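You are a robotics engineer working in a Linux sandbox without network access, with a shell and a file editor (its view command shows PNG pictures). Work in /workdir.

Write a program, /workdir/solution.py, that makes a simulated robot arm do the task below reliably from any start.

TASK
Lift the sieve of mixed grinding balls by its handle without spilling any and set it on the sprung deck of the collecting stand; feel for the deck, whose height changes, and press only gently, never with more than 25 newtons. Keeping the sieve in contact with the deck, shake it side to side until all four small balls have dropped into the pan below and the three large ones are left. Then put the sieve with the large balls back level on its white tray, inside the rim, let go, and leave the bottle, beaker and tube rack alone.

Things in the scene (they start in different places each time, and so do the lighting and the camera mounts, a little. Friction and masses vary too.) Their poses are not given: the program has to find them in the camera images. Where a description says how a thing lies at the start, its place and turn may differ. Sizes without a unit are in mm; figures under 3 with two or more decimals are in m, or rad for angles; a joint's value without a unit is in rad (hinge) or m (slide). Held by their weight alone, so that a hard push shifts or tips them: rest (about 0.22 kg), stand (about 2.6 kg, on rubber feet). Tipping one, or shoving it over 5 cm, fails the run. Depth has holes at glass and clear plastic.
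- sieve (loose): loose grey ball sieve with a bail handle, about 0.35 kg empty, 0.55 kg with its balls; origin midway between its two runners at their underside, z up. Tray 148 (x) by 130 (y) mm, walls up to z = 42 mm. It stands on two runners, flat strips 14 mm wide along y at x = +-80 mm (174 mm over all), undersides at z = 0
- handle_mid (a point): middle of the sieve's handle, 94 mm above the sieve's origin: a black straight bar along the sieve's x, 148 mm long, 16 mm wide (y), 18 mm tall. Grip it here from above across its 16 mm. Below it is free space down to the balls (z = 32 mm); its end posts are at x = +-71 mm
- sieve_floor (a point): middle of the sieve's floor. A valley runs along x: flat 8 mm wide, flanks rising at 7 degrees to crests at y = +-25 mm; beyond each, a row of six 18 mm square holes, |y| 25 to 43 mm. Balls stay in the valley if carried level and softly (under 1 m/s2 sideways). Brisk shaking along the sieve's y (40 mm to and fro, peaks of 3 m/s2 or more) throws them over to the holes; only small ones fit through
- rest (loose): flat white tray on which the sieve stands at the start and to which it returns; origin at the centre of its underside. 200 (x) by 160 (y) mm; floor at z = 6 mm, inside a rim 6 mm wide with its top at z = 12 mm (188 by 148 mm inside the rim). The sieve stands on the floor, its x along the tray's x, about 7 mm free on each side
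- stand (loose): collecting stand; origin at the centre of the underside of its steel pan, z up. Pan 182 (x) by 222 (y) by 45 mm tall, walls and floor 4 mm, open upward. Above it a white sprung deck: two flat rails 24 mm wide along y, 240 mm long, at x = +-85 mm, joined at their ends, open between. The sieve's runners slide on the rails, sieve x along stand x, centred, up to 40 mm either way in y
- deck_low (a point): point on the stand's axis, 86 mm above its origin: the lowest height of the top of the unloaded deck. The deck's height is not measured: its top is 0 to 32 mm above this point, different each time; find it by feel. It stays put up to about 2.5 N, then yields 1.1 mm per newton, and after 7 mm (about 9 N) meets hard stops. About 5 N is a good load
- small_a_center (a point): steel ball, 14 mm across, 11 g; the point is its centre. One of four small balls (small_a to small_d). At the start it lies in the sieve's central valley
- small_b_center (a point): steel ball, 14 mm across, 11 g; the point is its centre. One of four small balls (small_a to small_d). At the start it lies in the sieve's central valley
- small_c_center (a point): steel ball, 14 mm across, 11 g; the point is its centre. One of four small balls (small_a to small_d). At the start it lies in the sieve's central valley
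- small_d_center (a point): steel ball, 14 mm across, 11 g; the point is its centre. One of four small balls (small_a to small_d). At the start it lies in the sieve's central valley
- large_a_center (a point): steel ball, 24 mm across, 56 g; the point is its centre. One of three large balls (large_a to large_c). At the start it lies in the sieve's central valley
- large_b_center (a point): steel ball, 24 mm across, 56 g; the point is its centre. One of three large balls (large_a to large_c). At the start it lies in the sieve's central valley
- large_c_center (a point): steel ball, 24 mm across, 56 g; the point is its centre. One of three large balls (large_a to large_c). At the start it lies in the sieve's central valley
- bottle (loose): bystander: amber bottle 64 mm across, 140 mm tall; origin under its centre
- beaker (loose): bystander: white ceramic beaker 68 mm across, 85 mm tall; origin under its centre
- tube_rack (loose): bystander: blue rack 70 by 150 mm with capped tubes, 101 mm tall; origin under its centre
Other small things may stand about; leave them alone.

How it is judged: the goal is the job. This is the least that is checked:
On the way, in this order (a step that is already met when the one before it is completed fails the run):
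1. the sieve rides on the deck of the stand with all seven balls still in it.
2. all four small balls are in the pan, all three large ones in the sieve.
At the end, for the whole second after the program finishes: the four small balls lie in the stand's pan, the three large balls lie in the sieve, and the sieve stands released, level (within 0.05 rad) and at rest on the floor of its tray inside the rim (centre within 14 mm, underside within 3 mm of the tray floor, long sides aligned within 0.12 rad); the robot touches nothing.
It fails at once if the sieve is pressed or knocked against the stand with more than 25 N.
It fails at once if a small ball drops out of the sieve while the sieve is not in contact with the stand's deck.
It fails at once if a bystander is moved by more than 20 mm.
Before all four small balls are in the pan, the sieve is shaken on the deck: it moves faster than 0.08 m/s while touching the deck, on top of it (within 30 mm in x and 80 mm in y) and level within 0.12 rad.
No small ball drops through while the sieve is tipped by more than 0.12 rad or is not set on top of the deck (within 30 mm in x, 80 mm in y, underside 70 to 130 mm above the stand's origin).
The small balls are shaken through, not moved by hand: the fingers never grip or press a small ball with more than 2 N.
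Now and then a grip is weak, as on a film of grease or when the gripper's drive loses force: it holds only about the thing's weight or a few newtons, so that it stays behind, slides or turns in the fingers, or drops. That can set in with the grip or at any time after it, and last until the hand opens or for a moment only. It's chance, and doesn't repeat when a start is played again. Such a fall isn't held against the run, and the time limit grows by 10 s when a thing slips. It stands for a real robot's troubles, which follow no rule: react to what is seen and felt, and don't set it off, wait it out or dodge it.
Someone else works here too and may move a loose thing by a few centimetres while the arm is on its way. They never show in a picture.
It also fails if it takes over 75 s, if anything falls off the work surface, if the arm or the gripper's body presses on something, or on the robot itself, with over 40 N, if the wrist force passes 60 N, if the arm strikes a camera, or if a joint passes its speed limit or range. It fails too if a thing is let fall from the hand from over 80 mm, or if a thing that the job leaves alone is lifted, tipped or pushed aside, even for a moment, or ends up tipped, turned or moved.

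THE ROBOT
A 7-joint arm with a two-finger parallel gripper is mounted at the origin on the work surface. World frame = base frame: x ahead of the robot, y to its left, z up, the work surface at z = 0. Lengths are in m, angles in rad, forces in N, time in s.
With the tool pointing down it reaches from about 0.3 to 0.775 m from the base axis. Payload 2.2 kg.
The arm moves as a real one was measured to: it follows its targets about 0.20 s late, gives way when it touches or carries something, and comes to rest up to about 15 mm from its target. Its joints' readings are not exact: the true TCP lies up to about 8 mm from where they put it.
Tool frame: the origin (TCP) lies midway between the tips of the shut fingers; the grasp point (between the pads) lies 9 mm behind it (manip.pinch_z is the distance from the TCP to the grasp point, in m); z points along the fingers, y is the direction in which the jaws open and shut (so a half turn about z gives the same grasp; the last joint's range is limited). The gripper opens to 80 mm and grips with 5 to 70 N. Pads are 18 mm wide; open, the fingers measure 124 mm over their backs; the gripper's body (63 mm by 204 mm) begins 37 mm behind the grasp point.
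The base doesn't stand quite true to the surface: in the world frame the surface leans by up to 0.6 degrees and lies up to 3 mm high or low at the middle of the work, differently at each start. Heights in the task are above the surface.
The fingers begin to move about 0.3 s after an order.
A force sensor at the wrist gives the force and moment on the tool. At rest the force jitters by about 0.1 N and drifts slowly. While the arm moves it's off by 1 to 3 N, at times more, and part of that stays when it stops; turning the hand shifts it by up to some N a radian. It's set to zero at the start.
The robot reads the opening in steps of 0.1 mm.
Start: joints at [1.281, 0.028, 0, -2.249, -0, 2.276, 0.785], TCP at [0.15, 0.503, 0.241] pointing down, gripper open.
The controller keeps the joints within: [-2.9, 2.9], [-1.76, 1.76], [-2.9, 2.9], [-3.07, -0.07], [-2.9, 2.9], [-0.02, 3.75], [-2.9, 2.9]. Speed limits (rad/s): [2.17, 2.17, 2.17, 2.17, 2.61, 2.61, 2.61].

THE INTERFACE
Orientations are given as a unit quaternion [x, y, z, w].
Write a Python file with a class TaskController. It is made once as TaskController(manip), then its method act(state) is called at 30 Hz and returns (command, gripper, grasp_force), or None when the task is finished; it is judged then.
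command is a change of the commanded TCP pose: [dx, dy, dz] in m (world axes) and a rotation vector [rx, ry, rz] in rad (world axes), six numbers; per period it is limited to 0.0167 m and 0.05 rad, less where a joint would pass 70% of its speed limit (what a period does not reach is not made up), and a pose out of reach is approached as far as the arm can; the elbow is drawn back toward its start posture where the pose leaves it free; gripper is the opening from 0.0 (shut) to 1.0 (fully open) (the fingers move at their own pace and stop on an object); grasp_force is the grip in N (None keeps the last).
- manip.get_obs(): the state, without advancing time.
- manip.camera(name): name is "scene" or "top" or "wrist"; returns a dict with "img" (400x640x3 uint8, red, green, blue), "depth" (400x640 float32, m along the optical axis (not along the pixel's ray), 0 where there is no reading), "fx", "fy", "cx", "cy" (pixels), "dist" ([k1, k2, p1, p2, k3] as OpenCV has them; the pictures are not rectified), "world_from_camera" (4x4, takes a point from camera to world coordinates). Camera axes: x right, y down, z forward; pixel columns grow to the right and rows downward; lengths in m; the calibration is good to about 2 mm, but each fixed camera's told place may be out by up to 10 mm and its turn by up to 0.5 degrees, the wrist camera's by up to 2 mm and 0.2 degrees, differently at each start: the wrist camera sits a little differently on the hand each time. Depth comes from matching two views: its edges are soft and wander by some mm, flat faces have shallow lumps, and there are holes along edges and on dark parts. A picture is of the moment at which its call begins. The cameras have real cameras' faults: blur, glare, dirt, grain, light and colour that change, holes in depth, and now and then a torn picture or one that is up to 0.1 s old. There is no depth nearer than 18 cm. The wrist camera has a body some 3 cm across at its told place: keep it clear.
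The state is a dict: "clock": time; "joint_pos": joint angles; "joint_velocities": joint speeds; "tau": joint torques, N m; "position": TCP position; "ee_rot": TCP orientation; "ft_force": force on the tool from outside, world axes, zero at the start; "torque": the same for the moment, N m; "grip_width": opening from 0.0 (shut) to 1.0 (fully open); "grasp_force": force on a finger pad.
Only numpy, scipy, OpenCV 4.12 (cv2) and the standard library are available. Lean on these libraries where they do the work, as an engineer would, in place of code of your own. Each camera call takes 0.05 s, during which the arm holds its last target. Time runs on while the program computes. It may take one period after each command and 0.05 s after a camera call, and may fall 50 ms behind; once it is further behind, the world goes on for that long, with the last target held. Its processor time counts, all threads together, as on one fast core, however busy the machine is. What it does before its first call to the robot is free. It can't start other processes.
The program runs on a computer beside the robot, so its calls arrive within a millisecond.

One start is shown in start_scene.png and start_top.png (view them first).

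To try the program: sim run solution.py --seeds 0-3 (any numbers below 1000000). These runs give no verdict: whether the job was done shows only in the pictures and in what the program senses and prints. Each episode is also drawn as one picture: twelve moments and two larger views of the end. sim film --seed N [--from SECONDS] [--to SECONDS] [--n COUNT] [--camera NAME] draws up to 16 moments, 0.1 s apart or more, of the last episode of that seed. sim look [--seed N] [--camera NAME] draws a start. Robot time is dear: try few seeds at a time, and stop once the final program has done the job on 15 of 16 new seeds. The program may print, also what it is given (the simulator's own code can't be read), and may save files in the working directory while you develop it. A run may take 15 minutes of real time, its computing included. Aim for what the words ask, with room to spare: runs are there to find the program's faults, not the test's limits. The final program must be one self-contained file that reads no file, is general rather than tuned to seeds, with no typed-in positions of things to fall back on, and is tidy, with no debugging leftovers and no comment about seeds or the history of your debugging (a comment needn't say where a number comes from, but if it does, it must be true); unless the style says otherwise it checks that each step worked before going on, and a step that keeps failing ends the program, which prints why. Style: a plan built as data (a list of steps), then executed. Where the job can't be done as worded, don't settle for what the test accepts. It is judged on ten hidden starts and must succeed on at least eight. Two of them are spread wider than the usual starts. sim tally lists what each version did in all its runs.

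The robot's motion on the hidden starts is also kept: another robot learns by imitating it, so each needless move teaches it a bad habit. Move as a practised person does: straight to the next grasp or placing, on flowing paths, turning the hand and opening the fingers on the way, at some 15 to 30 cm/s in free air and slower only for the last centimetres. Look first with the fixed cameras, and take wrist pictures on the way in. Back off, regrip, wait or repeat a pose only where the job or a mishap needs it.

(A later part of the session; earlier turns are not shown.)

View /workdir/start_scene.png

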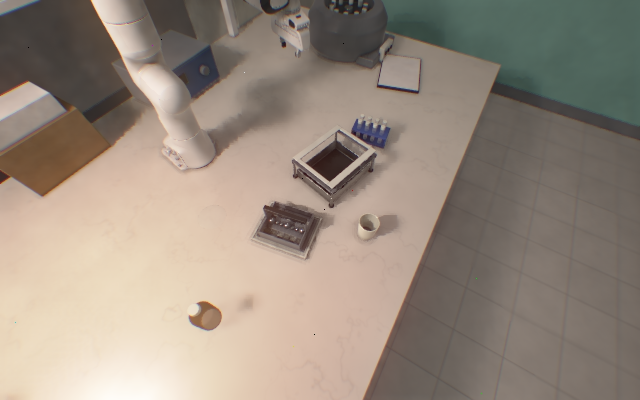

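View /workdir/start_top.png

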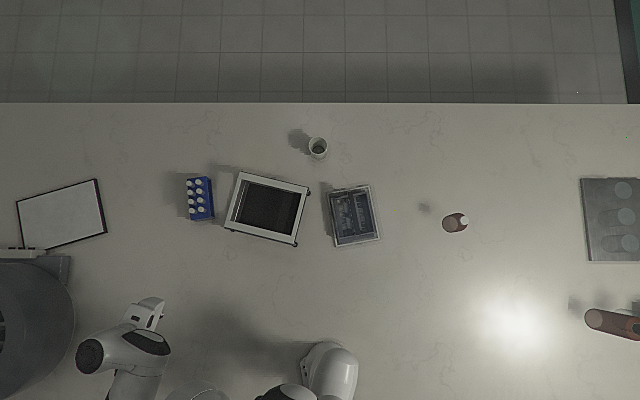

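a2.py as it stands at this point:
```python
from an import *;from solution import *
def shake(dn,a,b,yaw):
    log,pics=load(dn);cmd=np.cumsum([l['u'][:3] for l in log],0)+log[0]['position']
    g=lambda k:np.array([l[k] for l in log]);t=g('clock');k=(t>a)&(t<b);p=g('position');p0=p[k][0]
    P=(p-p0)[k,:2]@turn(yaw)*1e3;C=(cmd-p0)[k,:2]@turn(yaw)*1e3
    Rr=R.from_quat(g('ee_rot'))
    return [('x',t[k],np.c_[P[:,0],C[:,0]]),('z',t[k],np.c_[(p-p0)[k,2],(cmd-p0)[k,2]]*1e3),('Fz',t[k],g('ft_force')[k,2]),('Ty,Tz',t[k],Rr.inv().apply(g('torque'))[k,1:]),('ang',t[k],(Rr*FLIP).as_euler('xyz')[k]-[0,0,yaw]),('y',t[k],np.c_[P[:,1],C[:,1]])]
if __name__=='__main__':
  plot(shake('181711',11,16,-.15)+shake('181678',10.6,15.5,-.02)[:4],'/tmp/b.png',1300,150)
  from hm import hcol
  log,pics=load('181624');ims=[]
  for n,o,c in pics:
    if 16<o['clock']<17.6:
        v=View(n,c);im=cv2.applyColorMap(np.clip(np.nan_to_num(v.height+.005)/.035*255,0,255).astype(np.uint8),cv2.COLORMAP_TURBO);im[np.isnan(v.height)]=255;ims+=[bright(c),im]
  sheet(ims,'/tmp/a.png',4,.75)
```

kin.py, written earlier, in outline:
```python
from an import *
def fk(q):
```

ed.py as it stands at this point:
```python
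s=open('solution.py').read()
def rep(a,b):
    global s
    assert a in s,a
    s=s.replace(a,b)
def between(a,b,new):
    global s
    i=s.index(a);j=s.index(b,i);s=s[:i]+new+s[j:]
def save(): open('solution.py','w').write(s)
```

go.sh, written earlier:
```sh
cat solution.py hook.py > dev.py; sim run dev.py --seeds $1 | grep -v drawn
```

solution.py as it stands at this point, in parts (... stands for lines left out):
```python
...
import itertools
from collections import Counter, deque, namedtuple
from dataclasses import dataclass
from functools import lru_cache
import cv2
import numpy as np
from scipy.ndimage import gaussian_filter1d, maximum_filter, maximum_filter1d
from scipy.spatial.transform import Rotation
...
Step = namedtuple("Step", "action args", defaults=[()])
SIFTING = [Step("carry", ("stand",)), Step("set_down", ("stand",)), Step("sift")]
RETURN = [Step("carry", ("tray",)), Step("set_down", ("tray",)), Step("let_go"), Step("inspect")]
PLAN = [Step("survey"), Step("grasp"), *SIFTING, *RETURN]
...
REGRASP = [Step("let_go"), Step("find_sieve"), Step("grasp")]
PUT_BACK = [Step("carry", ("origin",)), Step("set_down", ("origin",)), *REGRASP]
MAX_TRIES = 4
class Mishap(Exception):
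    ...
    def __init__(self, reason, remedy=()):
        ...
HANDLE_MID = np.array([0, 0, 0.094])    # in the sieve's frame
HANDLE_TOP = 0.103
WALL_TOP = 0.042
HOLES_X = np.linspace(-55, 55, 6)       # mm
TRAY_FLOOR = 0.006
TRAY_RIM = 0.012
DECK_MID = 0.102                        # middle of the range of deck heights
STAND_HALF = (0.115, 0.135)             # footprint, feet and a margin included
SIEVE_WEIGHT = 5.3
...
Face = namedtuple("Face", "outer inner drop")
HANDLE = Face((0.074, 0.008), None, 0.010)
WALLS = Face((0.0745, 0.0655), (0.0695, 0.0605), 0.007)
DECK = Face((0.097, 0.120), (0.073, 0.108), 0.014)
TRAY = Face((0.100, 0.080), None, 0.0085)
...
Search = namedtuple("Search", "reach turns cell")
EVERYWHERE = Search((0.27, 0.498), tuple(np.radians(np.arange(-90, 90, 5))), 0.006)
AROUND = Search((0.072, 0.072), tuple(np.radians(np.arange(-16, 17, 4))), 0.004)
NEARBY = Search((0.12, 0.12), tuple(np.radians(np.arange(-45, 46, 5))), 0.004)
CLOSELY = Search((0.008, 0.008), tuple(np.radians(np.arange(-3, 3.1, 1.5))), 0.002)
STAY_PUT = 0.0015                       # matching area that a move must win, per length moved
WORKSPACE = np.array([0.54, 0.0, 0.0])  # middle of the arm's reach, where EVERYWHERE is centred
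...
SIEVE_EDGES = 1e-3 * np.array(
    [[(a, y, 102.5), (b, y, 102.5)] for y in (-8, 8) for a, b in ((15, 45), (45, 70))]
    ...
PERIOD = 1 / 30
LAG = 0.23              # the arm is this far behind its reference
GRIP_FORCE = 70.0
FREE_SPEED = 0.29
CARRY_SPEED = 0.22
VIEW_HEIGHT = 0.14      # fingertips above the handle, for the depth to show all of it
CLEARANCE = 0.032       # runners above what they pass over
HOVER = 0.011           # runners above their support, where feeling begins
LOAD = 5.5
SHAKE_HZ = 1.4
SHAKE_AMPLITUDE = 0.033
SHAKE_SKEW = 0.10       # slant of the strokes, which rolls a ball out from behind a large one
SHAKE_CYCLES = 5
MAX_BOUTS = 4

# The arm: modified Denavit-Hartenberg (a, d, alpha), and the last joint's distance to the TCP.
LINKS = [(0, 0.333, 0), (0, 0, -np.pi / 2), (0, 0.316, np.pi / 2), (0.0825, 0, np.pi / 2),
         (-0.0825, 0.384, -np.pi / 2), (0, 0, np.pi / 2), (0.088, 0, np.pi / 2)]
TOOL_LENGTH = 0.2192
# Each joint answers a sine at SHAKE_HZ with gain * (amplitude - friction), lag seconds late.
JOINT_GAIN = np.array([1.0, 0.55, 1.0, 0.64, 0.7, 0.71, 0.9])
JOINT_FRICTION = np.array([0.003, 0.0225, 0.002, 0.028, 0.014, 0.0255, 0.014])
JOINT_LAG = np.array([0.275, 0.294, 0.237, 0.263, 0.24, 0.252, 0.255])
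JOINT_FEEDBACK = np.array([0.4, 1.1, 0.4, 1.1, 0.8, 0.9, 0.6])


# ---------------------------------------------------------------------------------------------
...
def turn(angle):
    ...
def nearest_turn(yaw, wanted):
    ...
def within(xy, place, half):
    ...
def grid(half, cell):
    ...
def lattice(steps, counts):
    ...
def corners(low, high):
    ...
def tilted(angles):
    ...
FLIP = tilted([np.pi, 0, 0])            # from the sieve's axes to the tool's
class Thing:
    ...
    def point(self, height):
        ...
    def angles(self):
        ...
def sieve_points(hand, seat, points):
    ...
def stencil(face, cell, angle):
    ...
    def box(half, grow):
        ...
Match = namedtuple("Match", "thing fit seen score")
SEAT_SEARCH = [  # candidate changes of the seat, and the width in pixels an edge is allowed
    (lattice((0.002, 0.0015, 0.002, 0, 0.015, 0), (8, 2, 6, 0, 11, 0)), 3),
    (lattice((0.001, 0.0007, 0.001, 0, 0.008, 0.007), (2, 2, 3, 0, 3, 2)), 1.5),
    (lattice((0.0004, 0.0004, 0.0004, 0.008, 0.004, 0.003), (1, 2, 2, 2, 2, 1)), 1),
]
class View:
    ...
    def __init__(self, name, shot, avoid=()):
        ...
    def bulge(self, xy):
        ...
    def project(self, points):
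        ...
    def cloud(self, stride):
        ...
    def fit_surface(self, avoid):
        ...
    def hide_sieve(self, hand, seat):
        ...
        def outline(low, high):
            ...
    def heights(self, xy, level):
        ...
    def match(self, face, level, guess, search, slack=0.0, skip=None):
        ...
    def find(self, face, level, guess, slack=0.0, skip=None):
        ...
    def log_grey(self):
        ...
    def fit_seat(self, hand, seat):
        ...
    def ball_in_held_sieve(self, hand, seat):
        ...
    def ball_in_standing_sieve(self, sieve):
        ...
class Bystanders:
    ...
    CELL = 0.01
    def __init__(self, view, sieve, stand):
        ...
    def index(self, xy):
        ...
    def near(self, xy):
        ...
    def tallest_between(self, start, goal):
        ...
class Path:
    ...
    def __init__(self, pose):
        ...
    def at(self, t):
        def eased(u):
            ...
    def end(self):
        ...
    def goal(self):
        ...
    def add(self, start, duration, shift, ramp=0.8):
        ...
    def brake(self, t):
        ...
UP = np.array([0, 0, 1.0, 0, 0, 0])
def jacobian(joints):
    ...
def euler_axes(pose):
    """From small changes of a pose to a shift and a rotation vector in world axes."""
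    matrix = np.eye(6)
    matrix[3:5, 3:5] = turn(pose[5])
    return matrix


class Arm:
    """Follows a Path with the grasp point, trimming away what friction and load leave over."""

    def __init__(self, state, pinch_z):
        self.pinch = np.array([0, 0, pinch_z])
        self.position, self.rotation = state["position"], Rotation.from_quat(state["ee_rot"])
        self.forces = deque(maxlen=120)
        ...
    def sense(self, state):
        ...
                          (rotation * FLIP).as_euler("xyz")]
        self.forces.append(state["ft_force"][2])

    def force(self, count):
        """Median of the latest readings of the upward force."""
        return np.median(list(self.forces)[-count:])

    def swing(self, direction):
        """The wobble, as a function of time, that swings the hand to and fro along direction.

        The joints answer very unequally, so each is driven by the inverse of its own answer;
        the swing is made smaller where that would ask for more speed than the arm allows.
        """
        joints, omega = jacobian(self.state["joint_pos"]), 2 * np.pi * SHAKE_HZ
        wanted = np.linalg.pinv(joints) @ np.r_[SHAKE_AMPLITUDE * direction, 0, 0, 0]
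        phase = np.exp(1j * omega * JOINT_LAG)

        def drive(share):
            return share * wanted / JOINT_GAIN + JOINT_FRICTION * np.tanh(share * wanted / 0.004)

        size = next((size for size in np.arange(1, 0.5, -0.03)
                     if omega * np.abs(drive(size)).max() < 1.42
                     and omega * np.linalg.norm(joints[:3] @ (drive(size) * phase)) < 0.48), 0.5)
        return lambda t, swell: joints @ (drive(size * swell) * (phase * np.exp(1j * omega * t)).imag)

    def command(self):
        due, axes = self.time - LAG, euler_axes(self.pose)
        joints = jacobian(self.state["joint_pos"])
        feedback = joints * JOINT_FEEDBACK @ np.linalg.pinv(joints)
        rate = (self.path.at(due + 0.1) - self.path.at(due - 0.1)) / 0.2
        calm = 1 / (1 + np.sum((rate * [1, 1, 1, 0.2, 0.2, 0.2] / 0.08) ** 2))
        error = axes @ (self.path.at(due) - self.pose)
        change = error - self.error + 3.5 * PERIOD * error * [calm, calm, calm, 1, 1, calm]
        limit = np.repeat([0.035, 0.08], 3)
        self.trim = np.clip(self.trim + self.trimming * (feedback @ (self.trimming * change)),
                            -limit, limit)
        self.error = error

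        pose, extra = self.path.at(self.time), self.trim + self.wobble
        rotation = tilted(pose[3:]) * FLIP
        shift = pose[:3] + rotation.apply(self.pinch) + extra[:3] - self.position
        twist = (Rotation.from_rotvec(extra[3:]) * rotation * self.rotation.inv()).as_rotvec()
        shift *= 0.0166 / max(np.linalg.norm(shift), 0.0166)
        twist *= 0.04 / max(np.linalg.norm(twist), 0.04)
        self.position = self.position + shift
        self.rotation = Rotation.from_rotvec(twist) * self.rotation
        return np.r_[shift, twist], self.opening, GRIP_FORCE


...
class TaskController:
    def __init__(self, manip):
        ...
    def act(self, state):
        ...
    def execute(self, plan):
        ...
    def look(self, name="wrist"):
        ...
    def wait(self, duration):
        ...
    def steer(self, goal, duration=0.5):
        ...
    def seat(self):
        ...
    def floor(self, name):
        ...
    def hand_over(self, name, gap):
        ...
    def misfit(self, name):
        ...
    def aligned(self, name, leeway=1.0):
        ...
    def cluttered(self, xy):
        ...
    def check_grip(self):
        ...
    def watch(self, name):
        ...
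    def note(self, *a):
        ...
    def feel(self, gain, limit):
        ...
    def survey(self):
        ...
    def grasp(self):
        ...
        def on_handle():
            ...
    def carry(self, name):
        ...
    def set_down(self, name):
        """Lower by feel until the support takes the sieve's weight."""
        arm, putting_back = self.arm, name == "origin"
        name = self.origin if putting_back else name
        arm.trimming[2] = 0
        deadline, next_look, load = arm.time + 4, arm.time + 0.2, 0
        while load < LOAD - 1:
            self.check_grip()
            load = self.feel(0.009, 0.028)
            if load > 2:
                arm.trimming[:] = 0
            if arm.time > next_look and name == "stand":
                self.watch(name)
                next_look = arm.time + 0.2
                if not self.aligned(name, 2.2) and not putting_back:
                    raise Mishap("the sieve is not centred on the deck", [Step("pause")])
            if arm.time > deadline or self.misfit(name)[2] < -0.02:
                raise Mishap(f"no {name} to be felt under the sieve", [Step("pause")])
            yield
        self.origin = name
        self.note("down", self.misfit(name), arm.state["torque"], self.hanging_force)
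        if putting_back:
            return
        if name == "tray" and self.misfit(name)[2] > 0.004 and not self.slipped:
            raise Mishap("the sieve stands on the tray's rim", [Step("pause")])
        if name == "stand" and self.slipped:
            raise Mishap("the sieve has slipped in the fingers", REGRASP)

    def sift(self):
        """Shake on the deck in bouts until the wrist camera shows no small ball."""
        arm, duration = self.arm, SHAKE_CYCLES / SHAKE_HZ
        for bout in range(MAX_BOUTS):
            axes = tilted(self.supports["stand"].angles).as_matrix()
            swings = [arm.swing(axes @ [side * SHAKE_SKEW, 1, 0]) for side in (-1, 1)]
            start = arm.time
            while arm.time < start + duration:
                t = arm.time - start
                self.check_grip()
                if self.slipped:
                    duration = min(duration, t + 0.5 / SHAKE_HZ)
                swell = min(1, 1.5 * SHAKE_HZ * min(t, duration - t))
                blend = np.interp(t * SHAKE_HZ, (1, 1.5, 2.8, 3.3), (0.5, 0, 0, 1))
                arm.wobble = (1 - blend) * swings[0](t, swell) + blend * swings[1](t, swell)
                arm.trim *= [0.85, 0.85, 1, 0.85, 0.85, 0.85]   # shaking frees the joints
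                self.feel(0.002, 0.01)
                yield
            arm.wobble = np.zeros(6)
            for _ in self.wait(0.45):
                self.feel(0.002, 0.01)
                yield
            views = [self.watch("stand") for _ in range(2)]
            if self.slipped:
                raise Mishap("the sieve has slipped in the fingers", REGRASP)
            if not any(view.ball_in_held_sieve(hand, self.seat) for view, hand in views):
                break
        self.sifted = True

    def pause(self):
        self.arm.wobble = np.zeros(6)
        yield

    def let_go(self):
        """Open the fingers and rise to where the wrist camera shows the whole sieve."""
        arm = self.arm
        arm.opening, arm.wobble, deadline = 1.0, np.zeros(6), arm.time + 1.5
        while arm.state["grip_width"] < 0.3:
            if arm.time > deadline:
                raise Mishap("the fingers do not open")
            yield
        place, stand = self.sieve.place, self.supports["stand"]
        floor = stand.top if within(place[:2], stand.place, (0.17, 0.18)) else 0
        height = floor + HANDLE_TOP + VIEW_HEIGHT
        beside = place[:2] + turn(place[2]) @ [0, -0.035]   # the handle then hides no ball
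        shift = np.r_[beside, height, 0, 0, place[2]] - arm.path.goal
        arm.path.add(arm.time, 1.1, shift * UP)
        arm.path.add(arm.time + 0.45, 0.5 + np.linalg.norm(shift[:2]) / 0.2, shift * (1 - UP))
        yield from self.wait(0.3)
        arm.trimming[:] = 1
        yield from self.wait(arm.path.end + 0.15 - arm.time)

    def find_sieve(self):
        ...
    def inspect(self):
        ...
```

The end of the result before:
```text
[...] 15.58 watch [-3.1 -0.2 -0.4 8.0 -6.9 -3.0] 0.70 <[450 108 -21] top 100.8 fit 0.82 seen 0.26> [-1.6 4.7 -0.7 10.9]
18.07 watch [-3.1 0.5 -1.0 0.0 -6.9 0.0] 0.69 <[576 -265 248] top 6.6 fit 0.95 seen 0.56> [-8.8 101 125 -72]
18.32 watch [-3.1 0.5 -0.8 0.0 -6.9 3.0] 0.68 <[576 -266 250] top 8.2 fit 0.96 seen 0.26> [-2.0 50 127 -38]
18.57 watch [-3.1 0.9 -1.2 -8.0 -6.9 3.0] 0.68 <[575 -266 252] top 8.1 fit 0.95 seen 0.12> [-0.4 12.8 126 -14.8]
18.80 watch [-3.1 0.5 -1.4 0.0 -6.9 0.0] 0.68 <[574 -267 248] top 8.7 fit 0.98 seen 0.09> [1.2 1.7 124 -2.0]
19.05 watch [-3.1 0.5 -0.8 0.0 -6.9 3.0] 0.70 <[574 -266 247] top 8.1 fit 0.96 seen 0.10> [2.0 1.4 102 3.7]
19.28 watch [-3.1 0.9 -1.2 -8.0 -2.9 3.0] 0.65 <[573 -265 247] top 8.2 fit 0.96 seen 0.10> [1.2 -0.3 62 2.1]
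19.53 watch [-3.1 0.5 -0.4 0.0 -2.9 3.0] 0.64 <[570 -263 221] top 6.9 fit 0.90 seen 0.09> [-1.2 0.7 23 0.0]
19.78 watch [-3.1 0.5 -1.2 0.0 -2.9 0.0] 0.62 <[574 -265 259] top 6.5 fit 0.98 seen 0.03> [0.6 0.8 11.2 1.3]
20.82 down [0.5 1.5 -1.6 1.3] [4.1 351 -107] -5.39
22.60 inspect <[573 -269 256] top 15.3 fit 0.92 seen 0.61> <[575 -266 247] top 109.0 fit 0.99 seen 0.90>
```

```bash
cd /workdir; python3 - <<'E'
from a2 import *
S=lambda *a:[shake(*a)[i] for i in(0,1,2,3,5)]
plot(S('187260',11.3,16.3,-.205)+S('187236',11,16,-.145),'/tmp/a.png',1300,150)
plots(load('187260')[0],'/tmp/b.png')
import glob
ims=[cv2.imread(f)[675:] for f in sorted(glob.glob('pics/film_*'),key=lambda f:int(f.split('_')[1]))[-3:]];cv2.imwrite('/tmp/c.png',np.vstack(ims))
E
```

View /tmp/a.png

View /tmp/b.png

View /tmp/c.png

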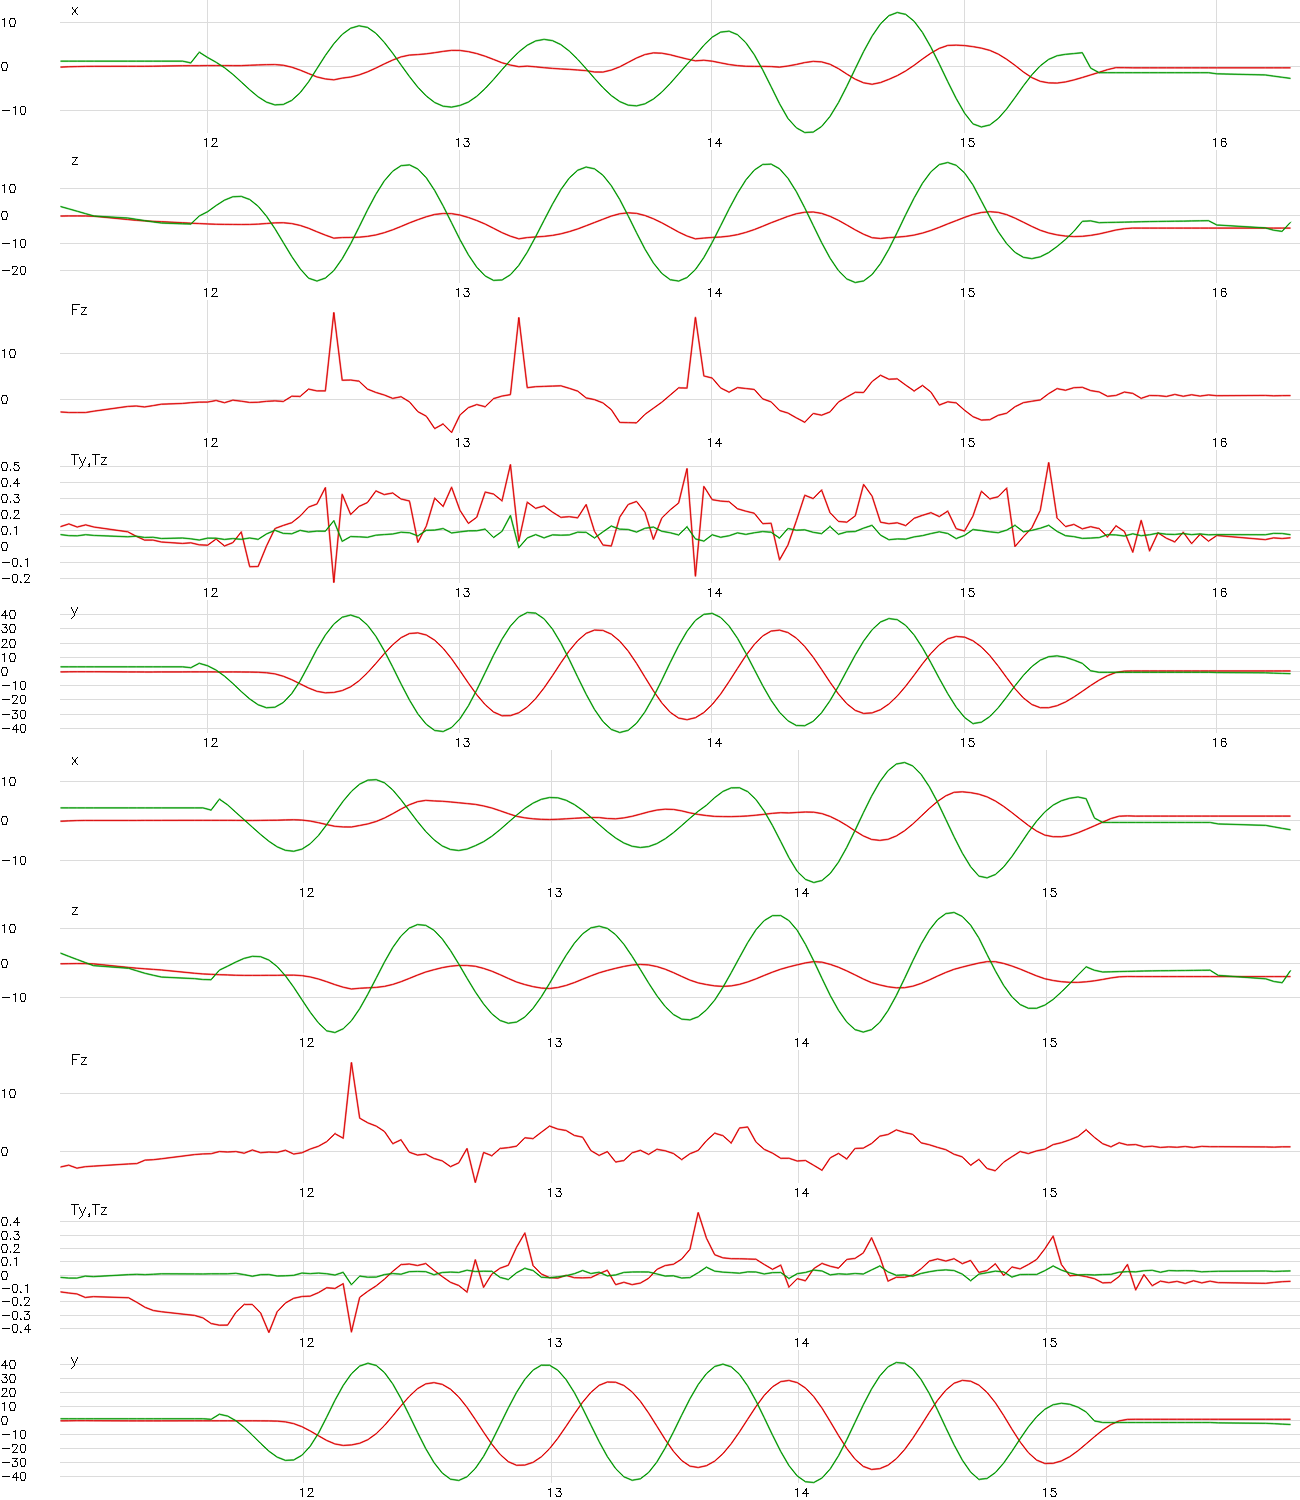

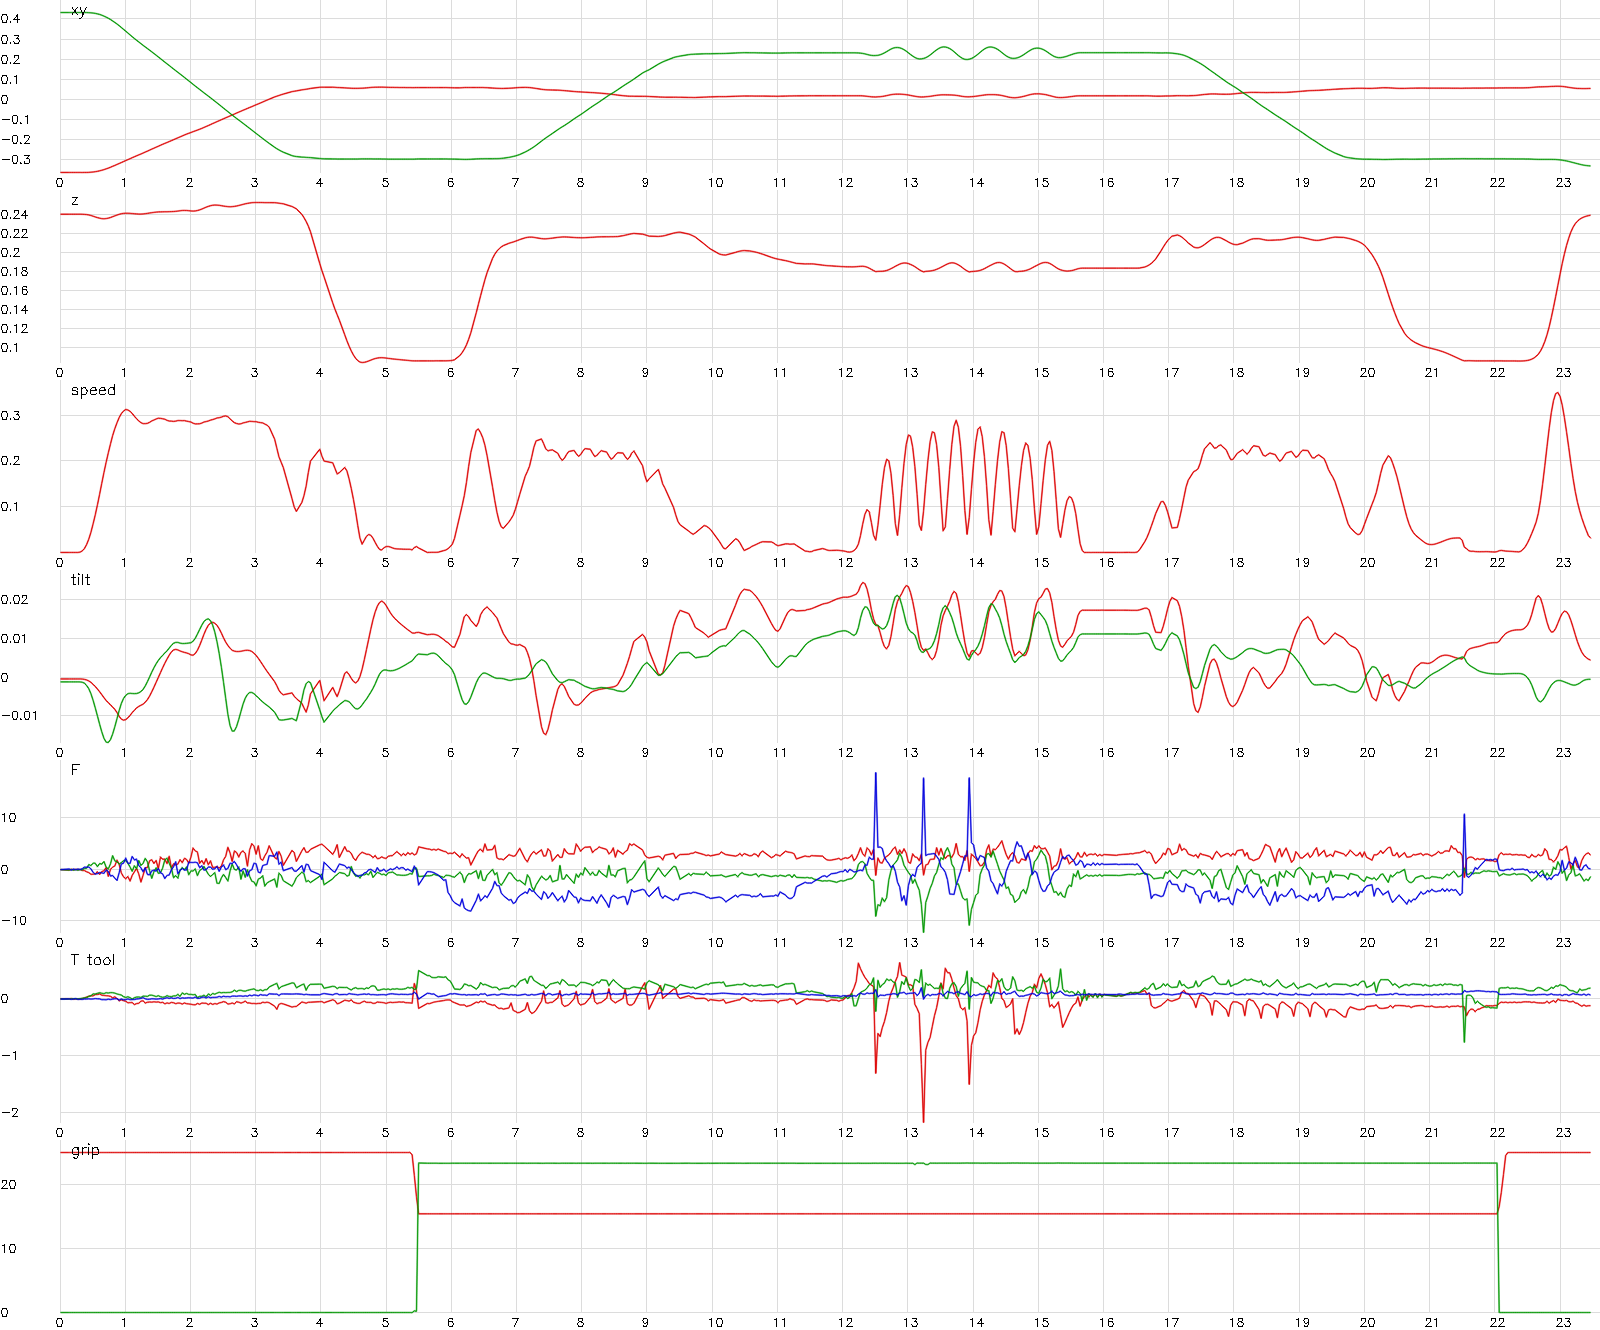

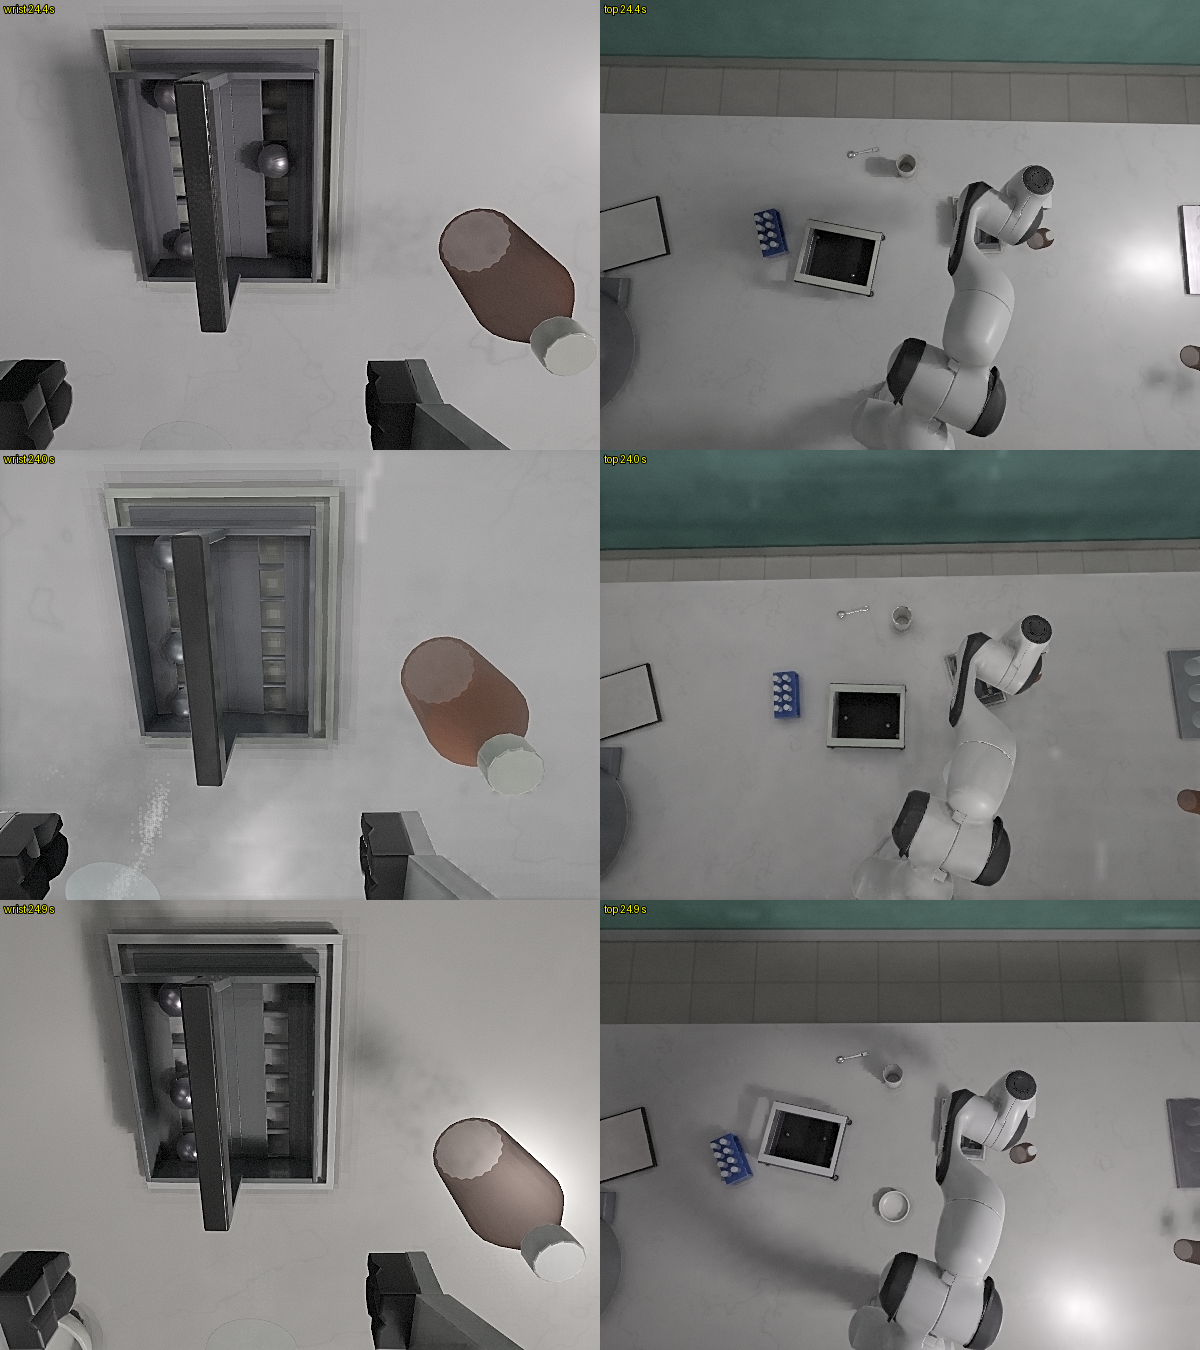

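```bash
cd /workdir; cat > a3.py <<'E'
from kin import *
np.set_printoptions(precision=3,suppress=True,linewidth=200)
def do(log,a,b,f=1.4):
    U=np.cumsum([l['u'] for l in log],0)
    t=np.array([l['clock'] for l in log]);k=(t>a)&(t<=a+round((b-a)*f)/f);q=np.array([l['joint_pos'] for l in log])[k];t=t[k];U=U[k]
    A=np.c_[np.cos(2*np.pi*f*t),-np.sin(2*np.pi*f*t),np.ones(len(t)),t-t.mean()];ph=lambda y:(lambda w:w[0]+1j*w[1])(np.linalg.lstsq(A,y,rcond=None)[0])
    J=fk(q.mean(0))[2];qc=np.linalg.pinv(J)@ph(U);qa=ph(q)
    from solution import JOINT_GAIN as G,JOINT_FRICTION as F
    print(' cmd',abs(qc),'\n act',abs(qa),'\n prd',G*(abs(qc)-F),'\n lag',(-np.angle(qa/qc))%(2*np.pi)/2/np.pi/f,' z',abs(J[2]@qa), 'Jz',J[2,[1,3,5]])
if __name__=='__main__':
  for dn,a,b in(('187260',12.8,14.2),('187236',12.5,13.9),('187205',12.25,13.7)): do(load(dn)[0],a,b)
E
python3 a3.py
```

```text
 cmd [0.041 0.115 0.008 0.151 0.022 0.065 0.065] 
 act [0.032 0.046 0.008 0.076 0.003 0.024 0.033] 
 prd [0.038 0.051 0.006 0.079 0.006 0.028 0.046] 
 lag [0.272 0.286 0.272 0.268 0.289 0.247 0.266]  z 0.004529645807701485 Jz [-0.61   0.429  0.092]
 cmd [0.033 0.099 0.03  0.112 0.023 0.044 0.081] 
 act [0.026 0.04  0.025 0.056 0.001 0.013 0.042] 
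 prd [0.03  0.042 0.028 0.054 0.006 0.013 0.061] 
 lag [0.282 0.291 0.244 0.274 0.301 0.266 0.257]  z 0.0033710354719354548 Jz [-0.497  0.407  0.094]
 cmd [0.035 0.05  0.04  0.056 0.004 0.021 0.09 ] 
 act [0.03  0.015 0.033 0.021 0.    0.001 0.056] 
 prd [ 0.032  0.015  0.038  0.018 -0.007 -0.003  0.068] 
 lag [0.286 0.302 0.243 0.279 0.556 0.283 0.256]  z 0.0016320835396910868 Jz [-0.465  0.396  0.09 ]
```

```bash
cd /workdir; python3 - <<'E'
from ed import *
between('    def swing(self','    def command','')
rep('''class Arm:''','''class Swing:
    """Makes the commands that swing the hand to and fro in a straight line at SHAKE_HZ.

    The joints answer very unequally, which would lift the sieve off the deck and ram it onto
    the stops. So each is driven by the inverse of its own answer, and what error is left in its
    speed is learnt and cancelled as the swing goes on.
    """

    OMEGA = 2 * np.pi * SHAKE_HZ

    def __init__(self, joints, direction):
        self.jacobian = jacobian(joints)
        self.inverse = np.linalg.pinv(self.jacobian)
        self.lead = np.exp(1j * self.OMEGA * JOINT_LAG)
        self.learnt = np.zeros(7, complex)
        self.amplitude = SHAKE_AMPLITUDE
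        while self.strain(self.drive(direction)) > 0.88:
            self.amplitude *= 0.97

    def wanted(self, stroke):
        return self.inverse[:, :3] @ stroke * self.amplitude

    def drive(self, stroke):
        wanted = self.wanted(stroke)
        return self.lead * ((wanted + self.learnt * np.linalg.norm(stroke)) / JOINT_GAIN
                            + JOINT_FRICTION * np.tanh(wanted / 0.004))

    def strain(self, drive):
        """The share of the allowed joint or hand speed that a drive asks for."""
        return self.OMEGA * max(np.abs(drive).max() / 1.48,
                                np.linalg.norm(self.jacobian[:3] @ drive) / 0.49)

    def wobble(self, t, stroke, joint_speeds):
        """stroke(t) is the swing's direction, scaled by the share of full amplitude."""
        phase = np.exp(1j * self.OMEGA * t)
        late = t - JOINT_LAG.mean()
        sizes = [self.wanted(stroke(late + dt)) for dt in (-PERIOD, 0, PERIOD)]
        due = sizes[1] * phase.real + (sizes[2] - sizes[0]) * phase.imag / (2 * PERIOD * self.OMEGA)
        error = due - self.inverse @ self.jacobian @ joint_speeds / self.OMEGA
        self.learnt += 3.6 * PERIOD * error / phase
        drive = self.drive(stroke(t))
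        return self.jacobian @ (drive * phase).imag / max(self.strain(drive), 1)


class Arm:''')
between('    def sift(self','            arm.wobble = np.zeros(6)','''    def sift(self):
        """Shake on the deck in bouts until the wrist camera shows no small ball."""
        arm = self.arm
        axes = tilted(self.supports["stand"].angles).as_matrix()
        swing = Swing(arm.state["joint_pos"], axes[:, 1])

        def stroke(t):
            cycle = t * SHAKE_HZ
            swell = np.clip(min(cycle / 1.6, (cycles - cycle) / 0.7), 0, 1)
            skew = np.interp(cycle, (1.5, 2, 3.2, 3.8), (0, -SHAKE_SKEW, -SHAKE_SKEW, SHAKE_SKEW))
            return swell * axes @ [skew * (-1) ** bout, 1, 0]

        for bout in range(MAX_BOUTS):
            start, cycles = arm.time, SHAKE_CYCLES
            while (t := arm.time - start) < cycles / SHAKE_HZ:
                self.check_grip()
                if self.slipped:
                    cycles = min(cycles, t * SHAKE_HZ + 0.5)
                arm.wobble = swing.wobble(t, stroke, arm.state["joint_velocities"])
                arm.trim *= [0.85, 0.85, 1, 0.85, 0.85, 0.85]   # shaking frees the joints
                self.feel(0.002, 0.01)
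                yield
''')
rep('SHAKE_CYCLES = 5','SHAKE_CYCLES = 5.7')
rep('SHAKE_AMPLITUDE = 0.033','SHAKE_AMPLITUDE = 0.030')
between('JOINT_GAIN =','\n\n','''JOINT_GAIN = np.array([0.87, 0.51, 0.87, 0.63, 0.6, 0.68, 0.68])
JOINT_FRICTION = np.array([0.003, 0.0225, 0.002, 0.027, 0.018, 0.026, 0.014])
JOINT_LAG = np.array([0.28, 0.288, 0.243, 0.271, 0.26, 0.255, 0.258])
JOINT_FEEDBACK = np.array([0.4, 0.7, 0.4, 0.85, 0.8, 0.8, 0.6])''')
rep('3.5 * PERIOD * error','4 * PERIOD * error')
rep('self.feel(0.009, 0.028)','self.feel(0.01, 0.028 if name == "stand" else 0.018)')
rep('arm.path.add(arm.time, 1.1, shift * UP)','arm.path.add(arm.time, 0.55 + abs(shift[2]) / 0.24, shift * UP, ramp=0.55)')
save()
E
bash go.sh 3,5,6; ls -td data/run_* | head -3
```

```text
seed 3: ran (34.11 s, 1.34 s of it while the program computed)
  peaks (forces smoothed over 0.04 s; joint_speed as a share of its limit): {'wrist_N': 7.57, 'joint_speed': 0.35}; upsets: ['stand was moved 25 mm at 1.6 s']
  printed:
    6.6 s, carry: the sieve slips in the fingers
    Done: the small balls are sifted out and the sieve is back on its tray.
    /workdir/data/run_189359_218
seed 5: ran (26.02 s, 1.23 s of it while the program computed)
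  peaks (forces smoothed over 0.04 s; joint_speed as a share of its limit): {'wrist_N': 7.23, 'joint_speed': 0.36}
  printed:
    Done: the small balls are sifted out and the sieve is back on its tray.
    /workdir/data/run_189036_221
seed 6: ran (22.82 s, 0.82 s of it while the program computed)
  peaks (forces smoothed over 0.04 s; joint_speed as a share of its limit): {'wrist_N': 7.23, 'joint_speed': 0.27}
  printed:
    Done: the small balls are sifted out and the sieve is back on its tray.
    /workdir/data/run_188967_219
3 run
data/run_189359_218
data/run_189036_221
data/run_188967_219
```

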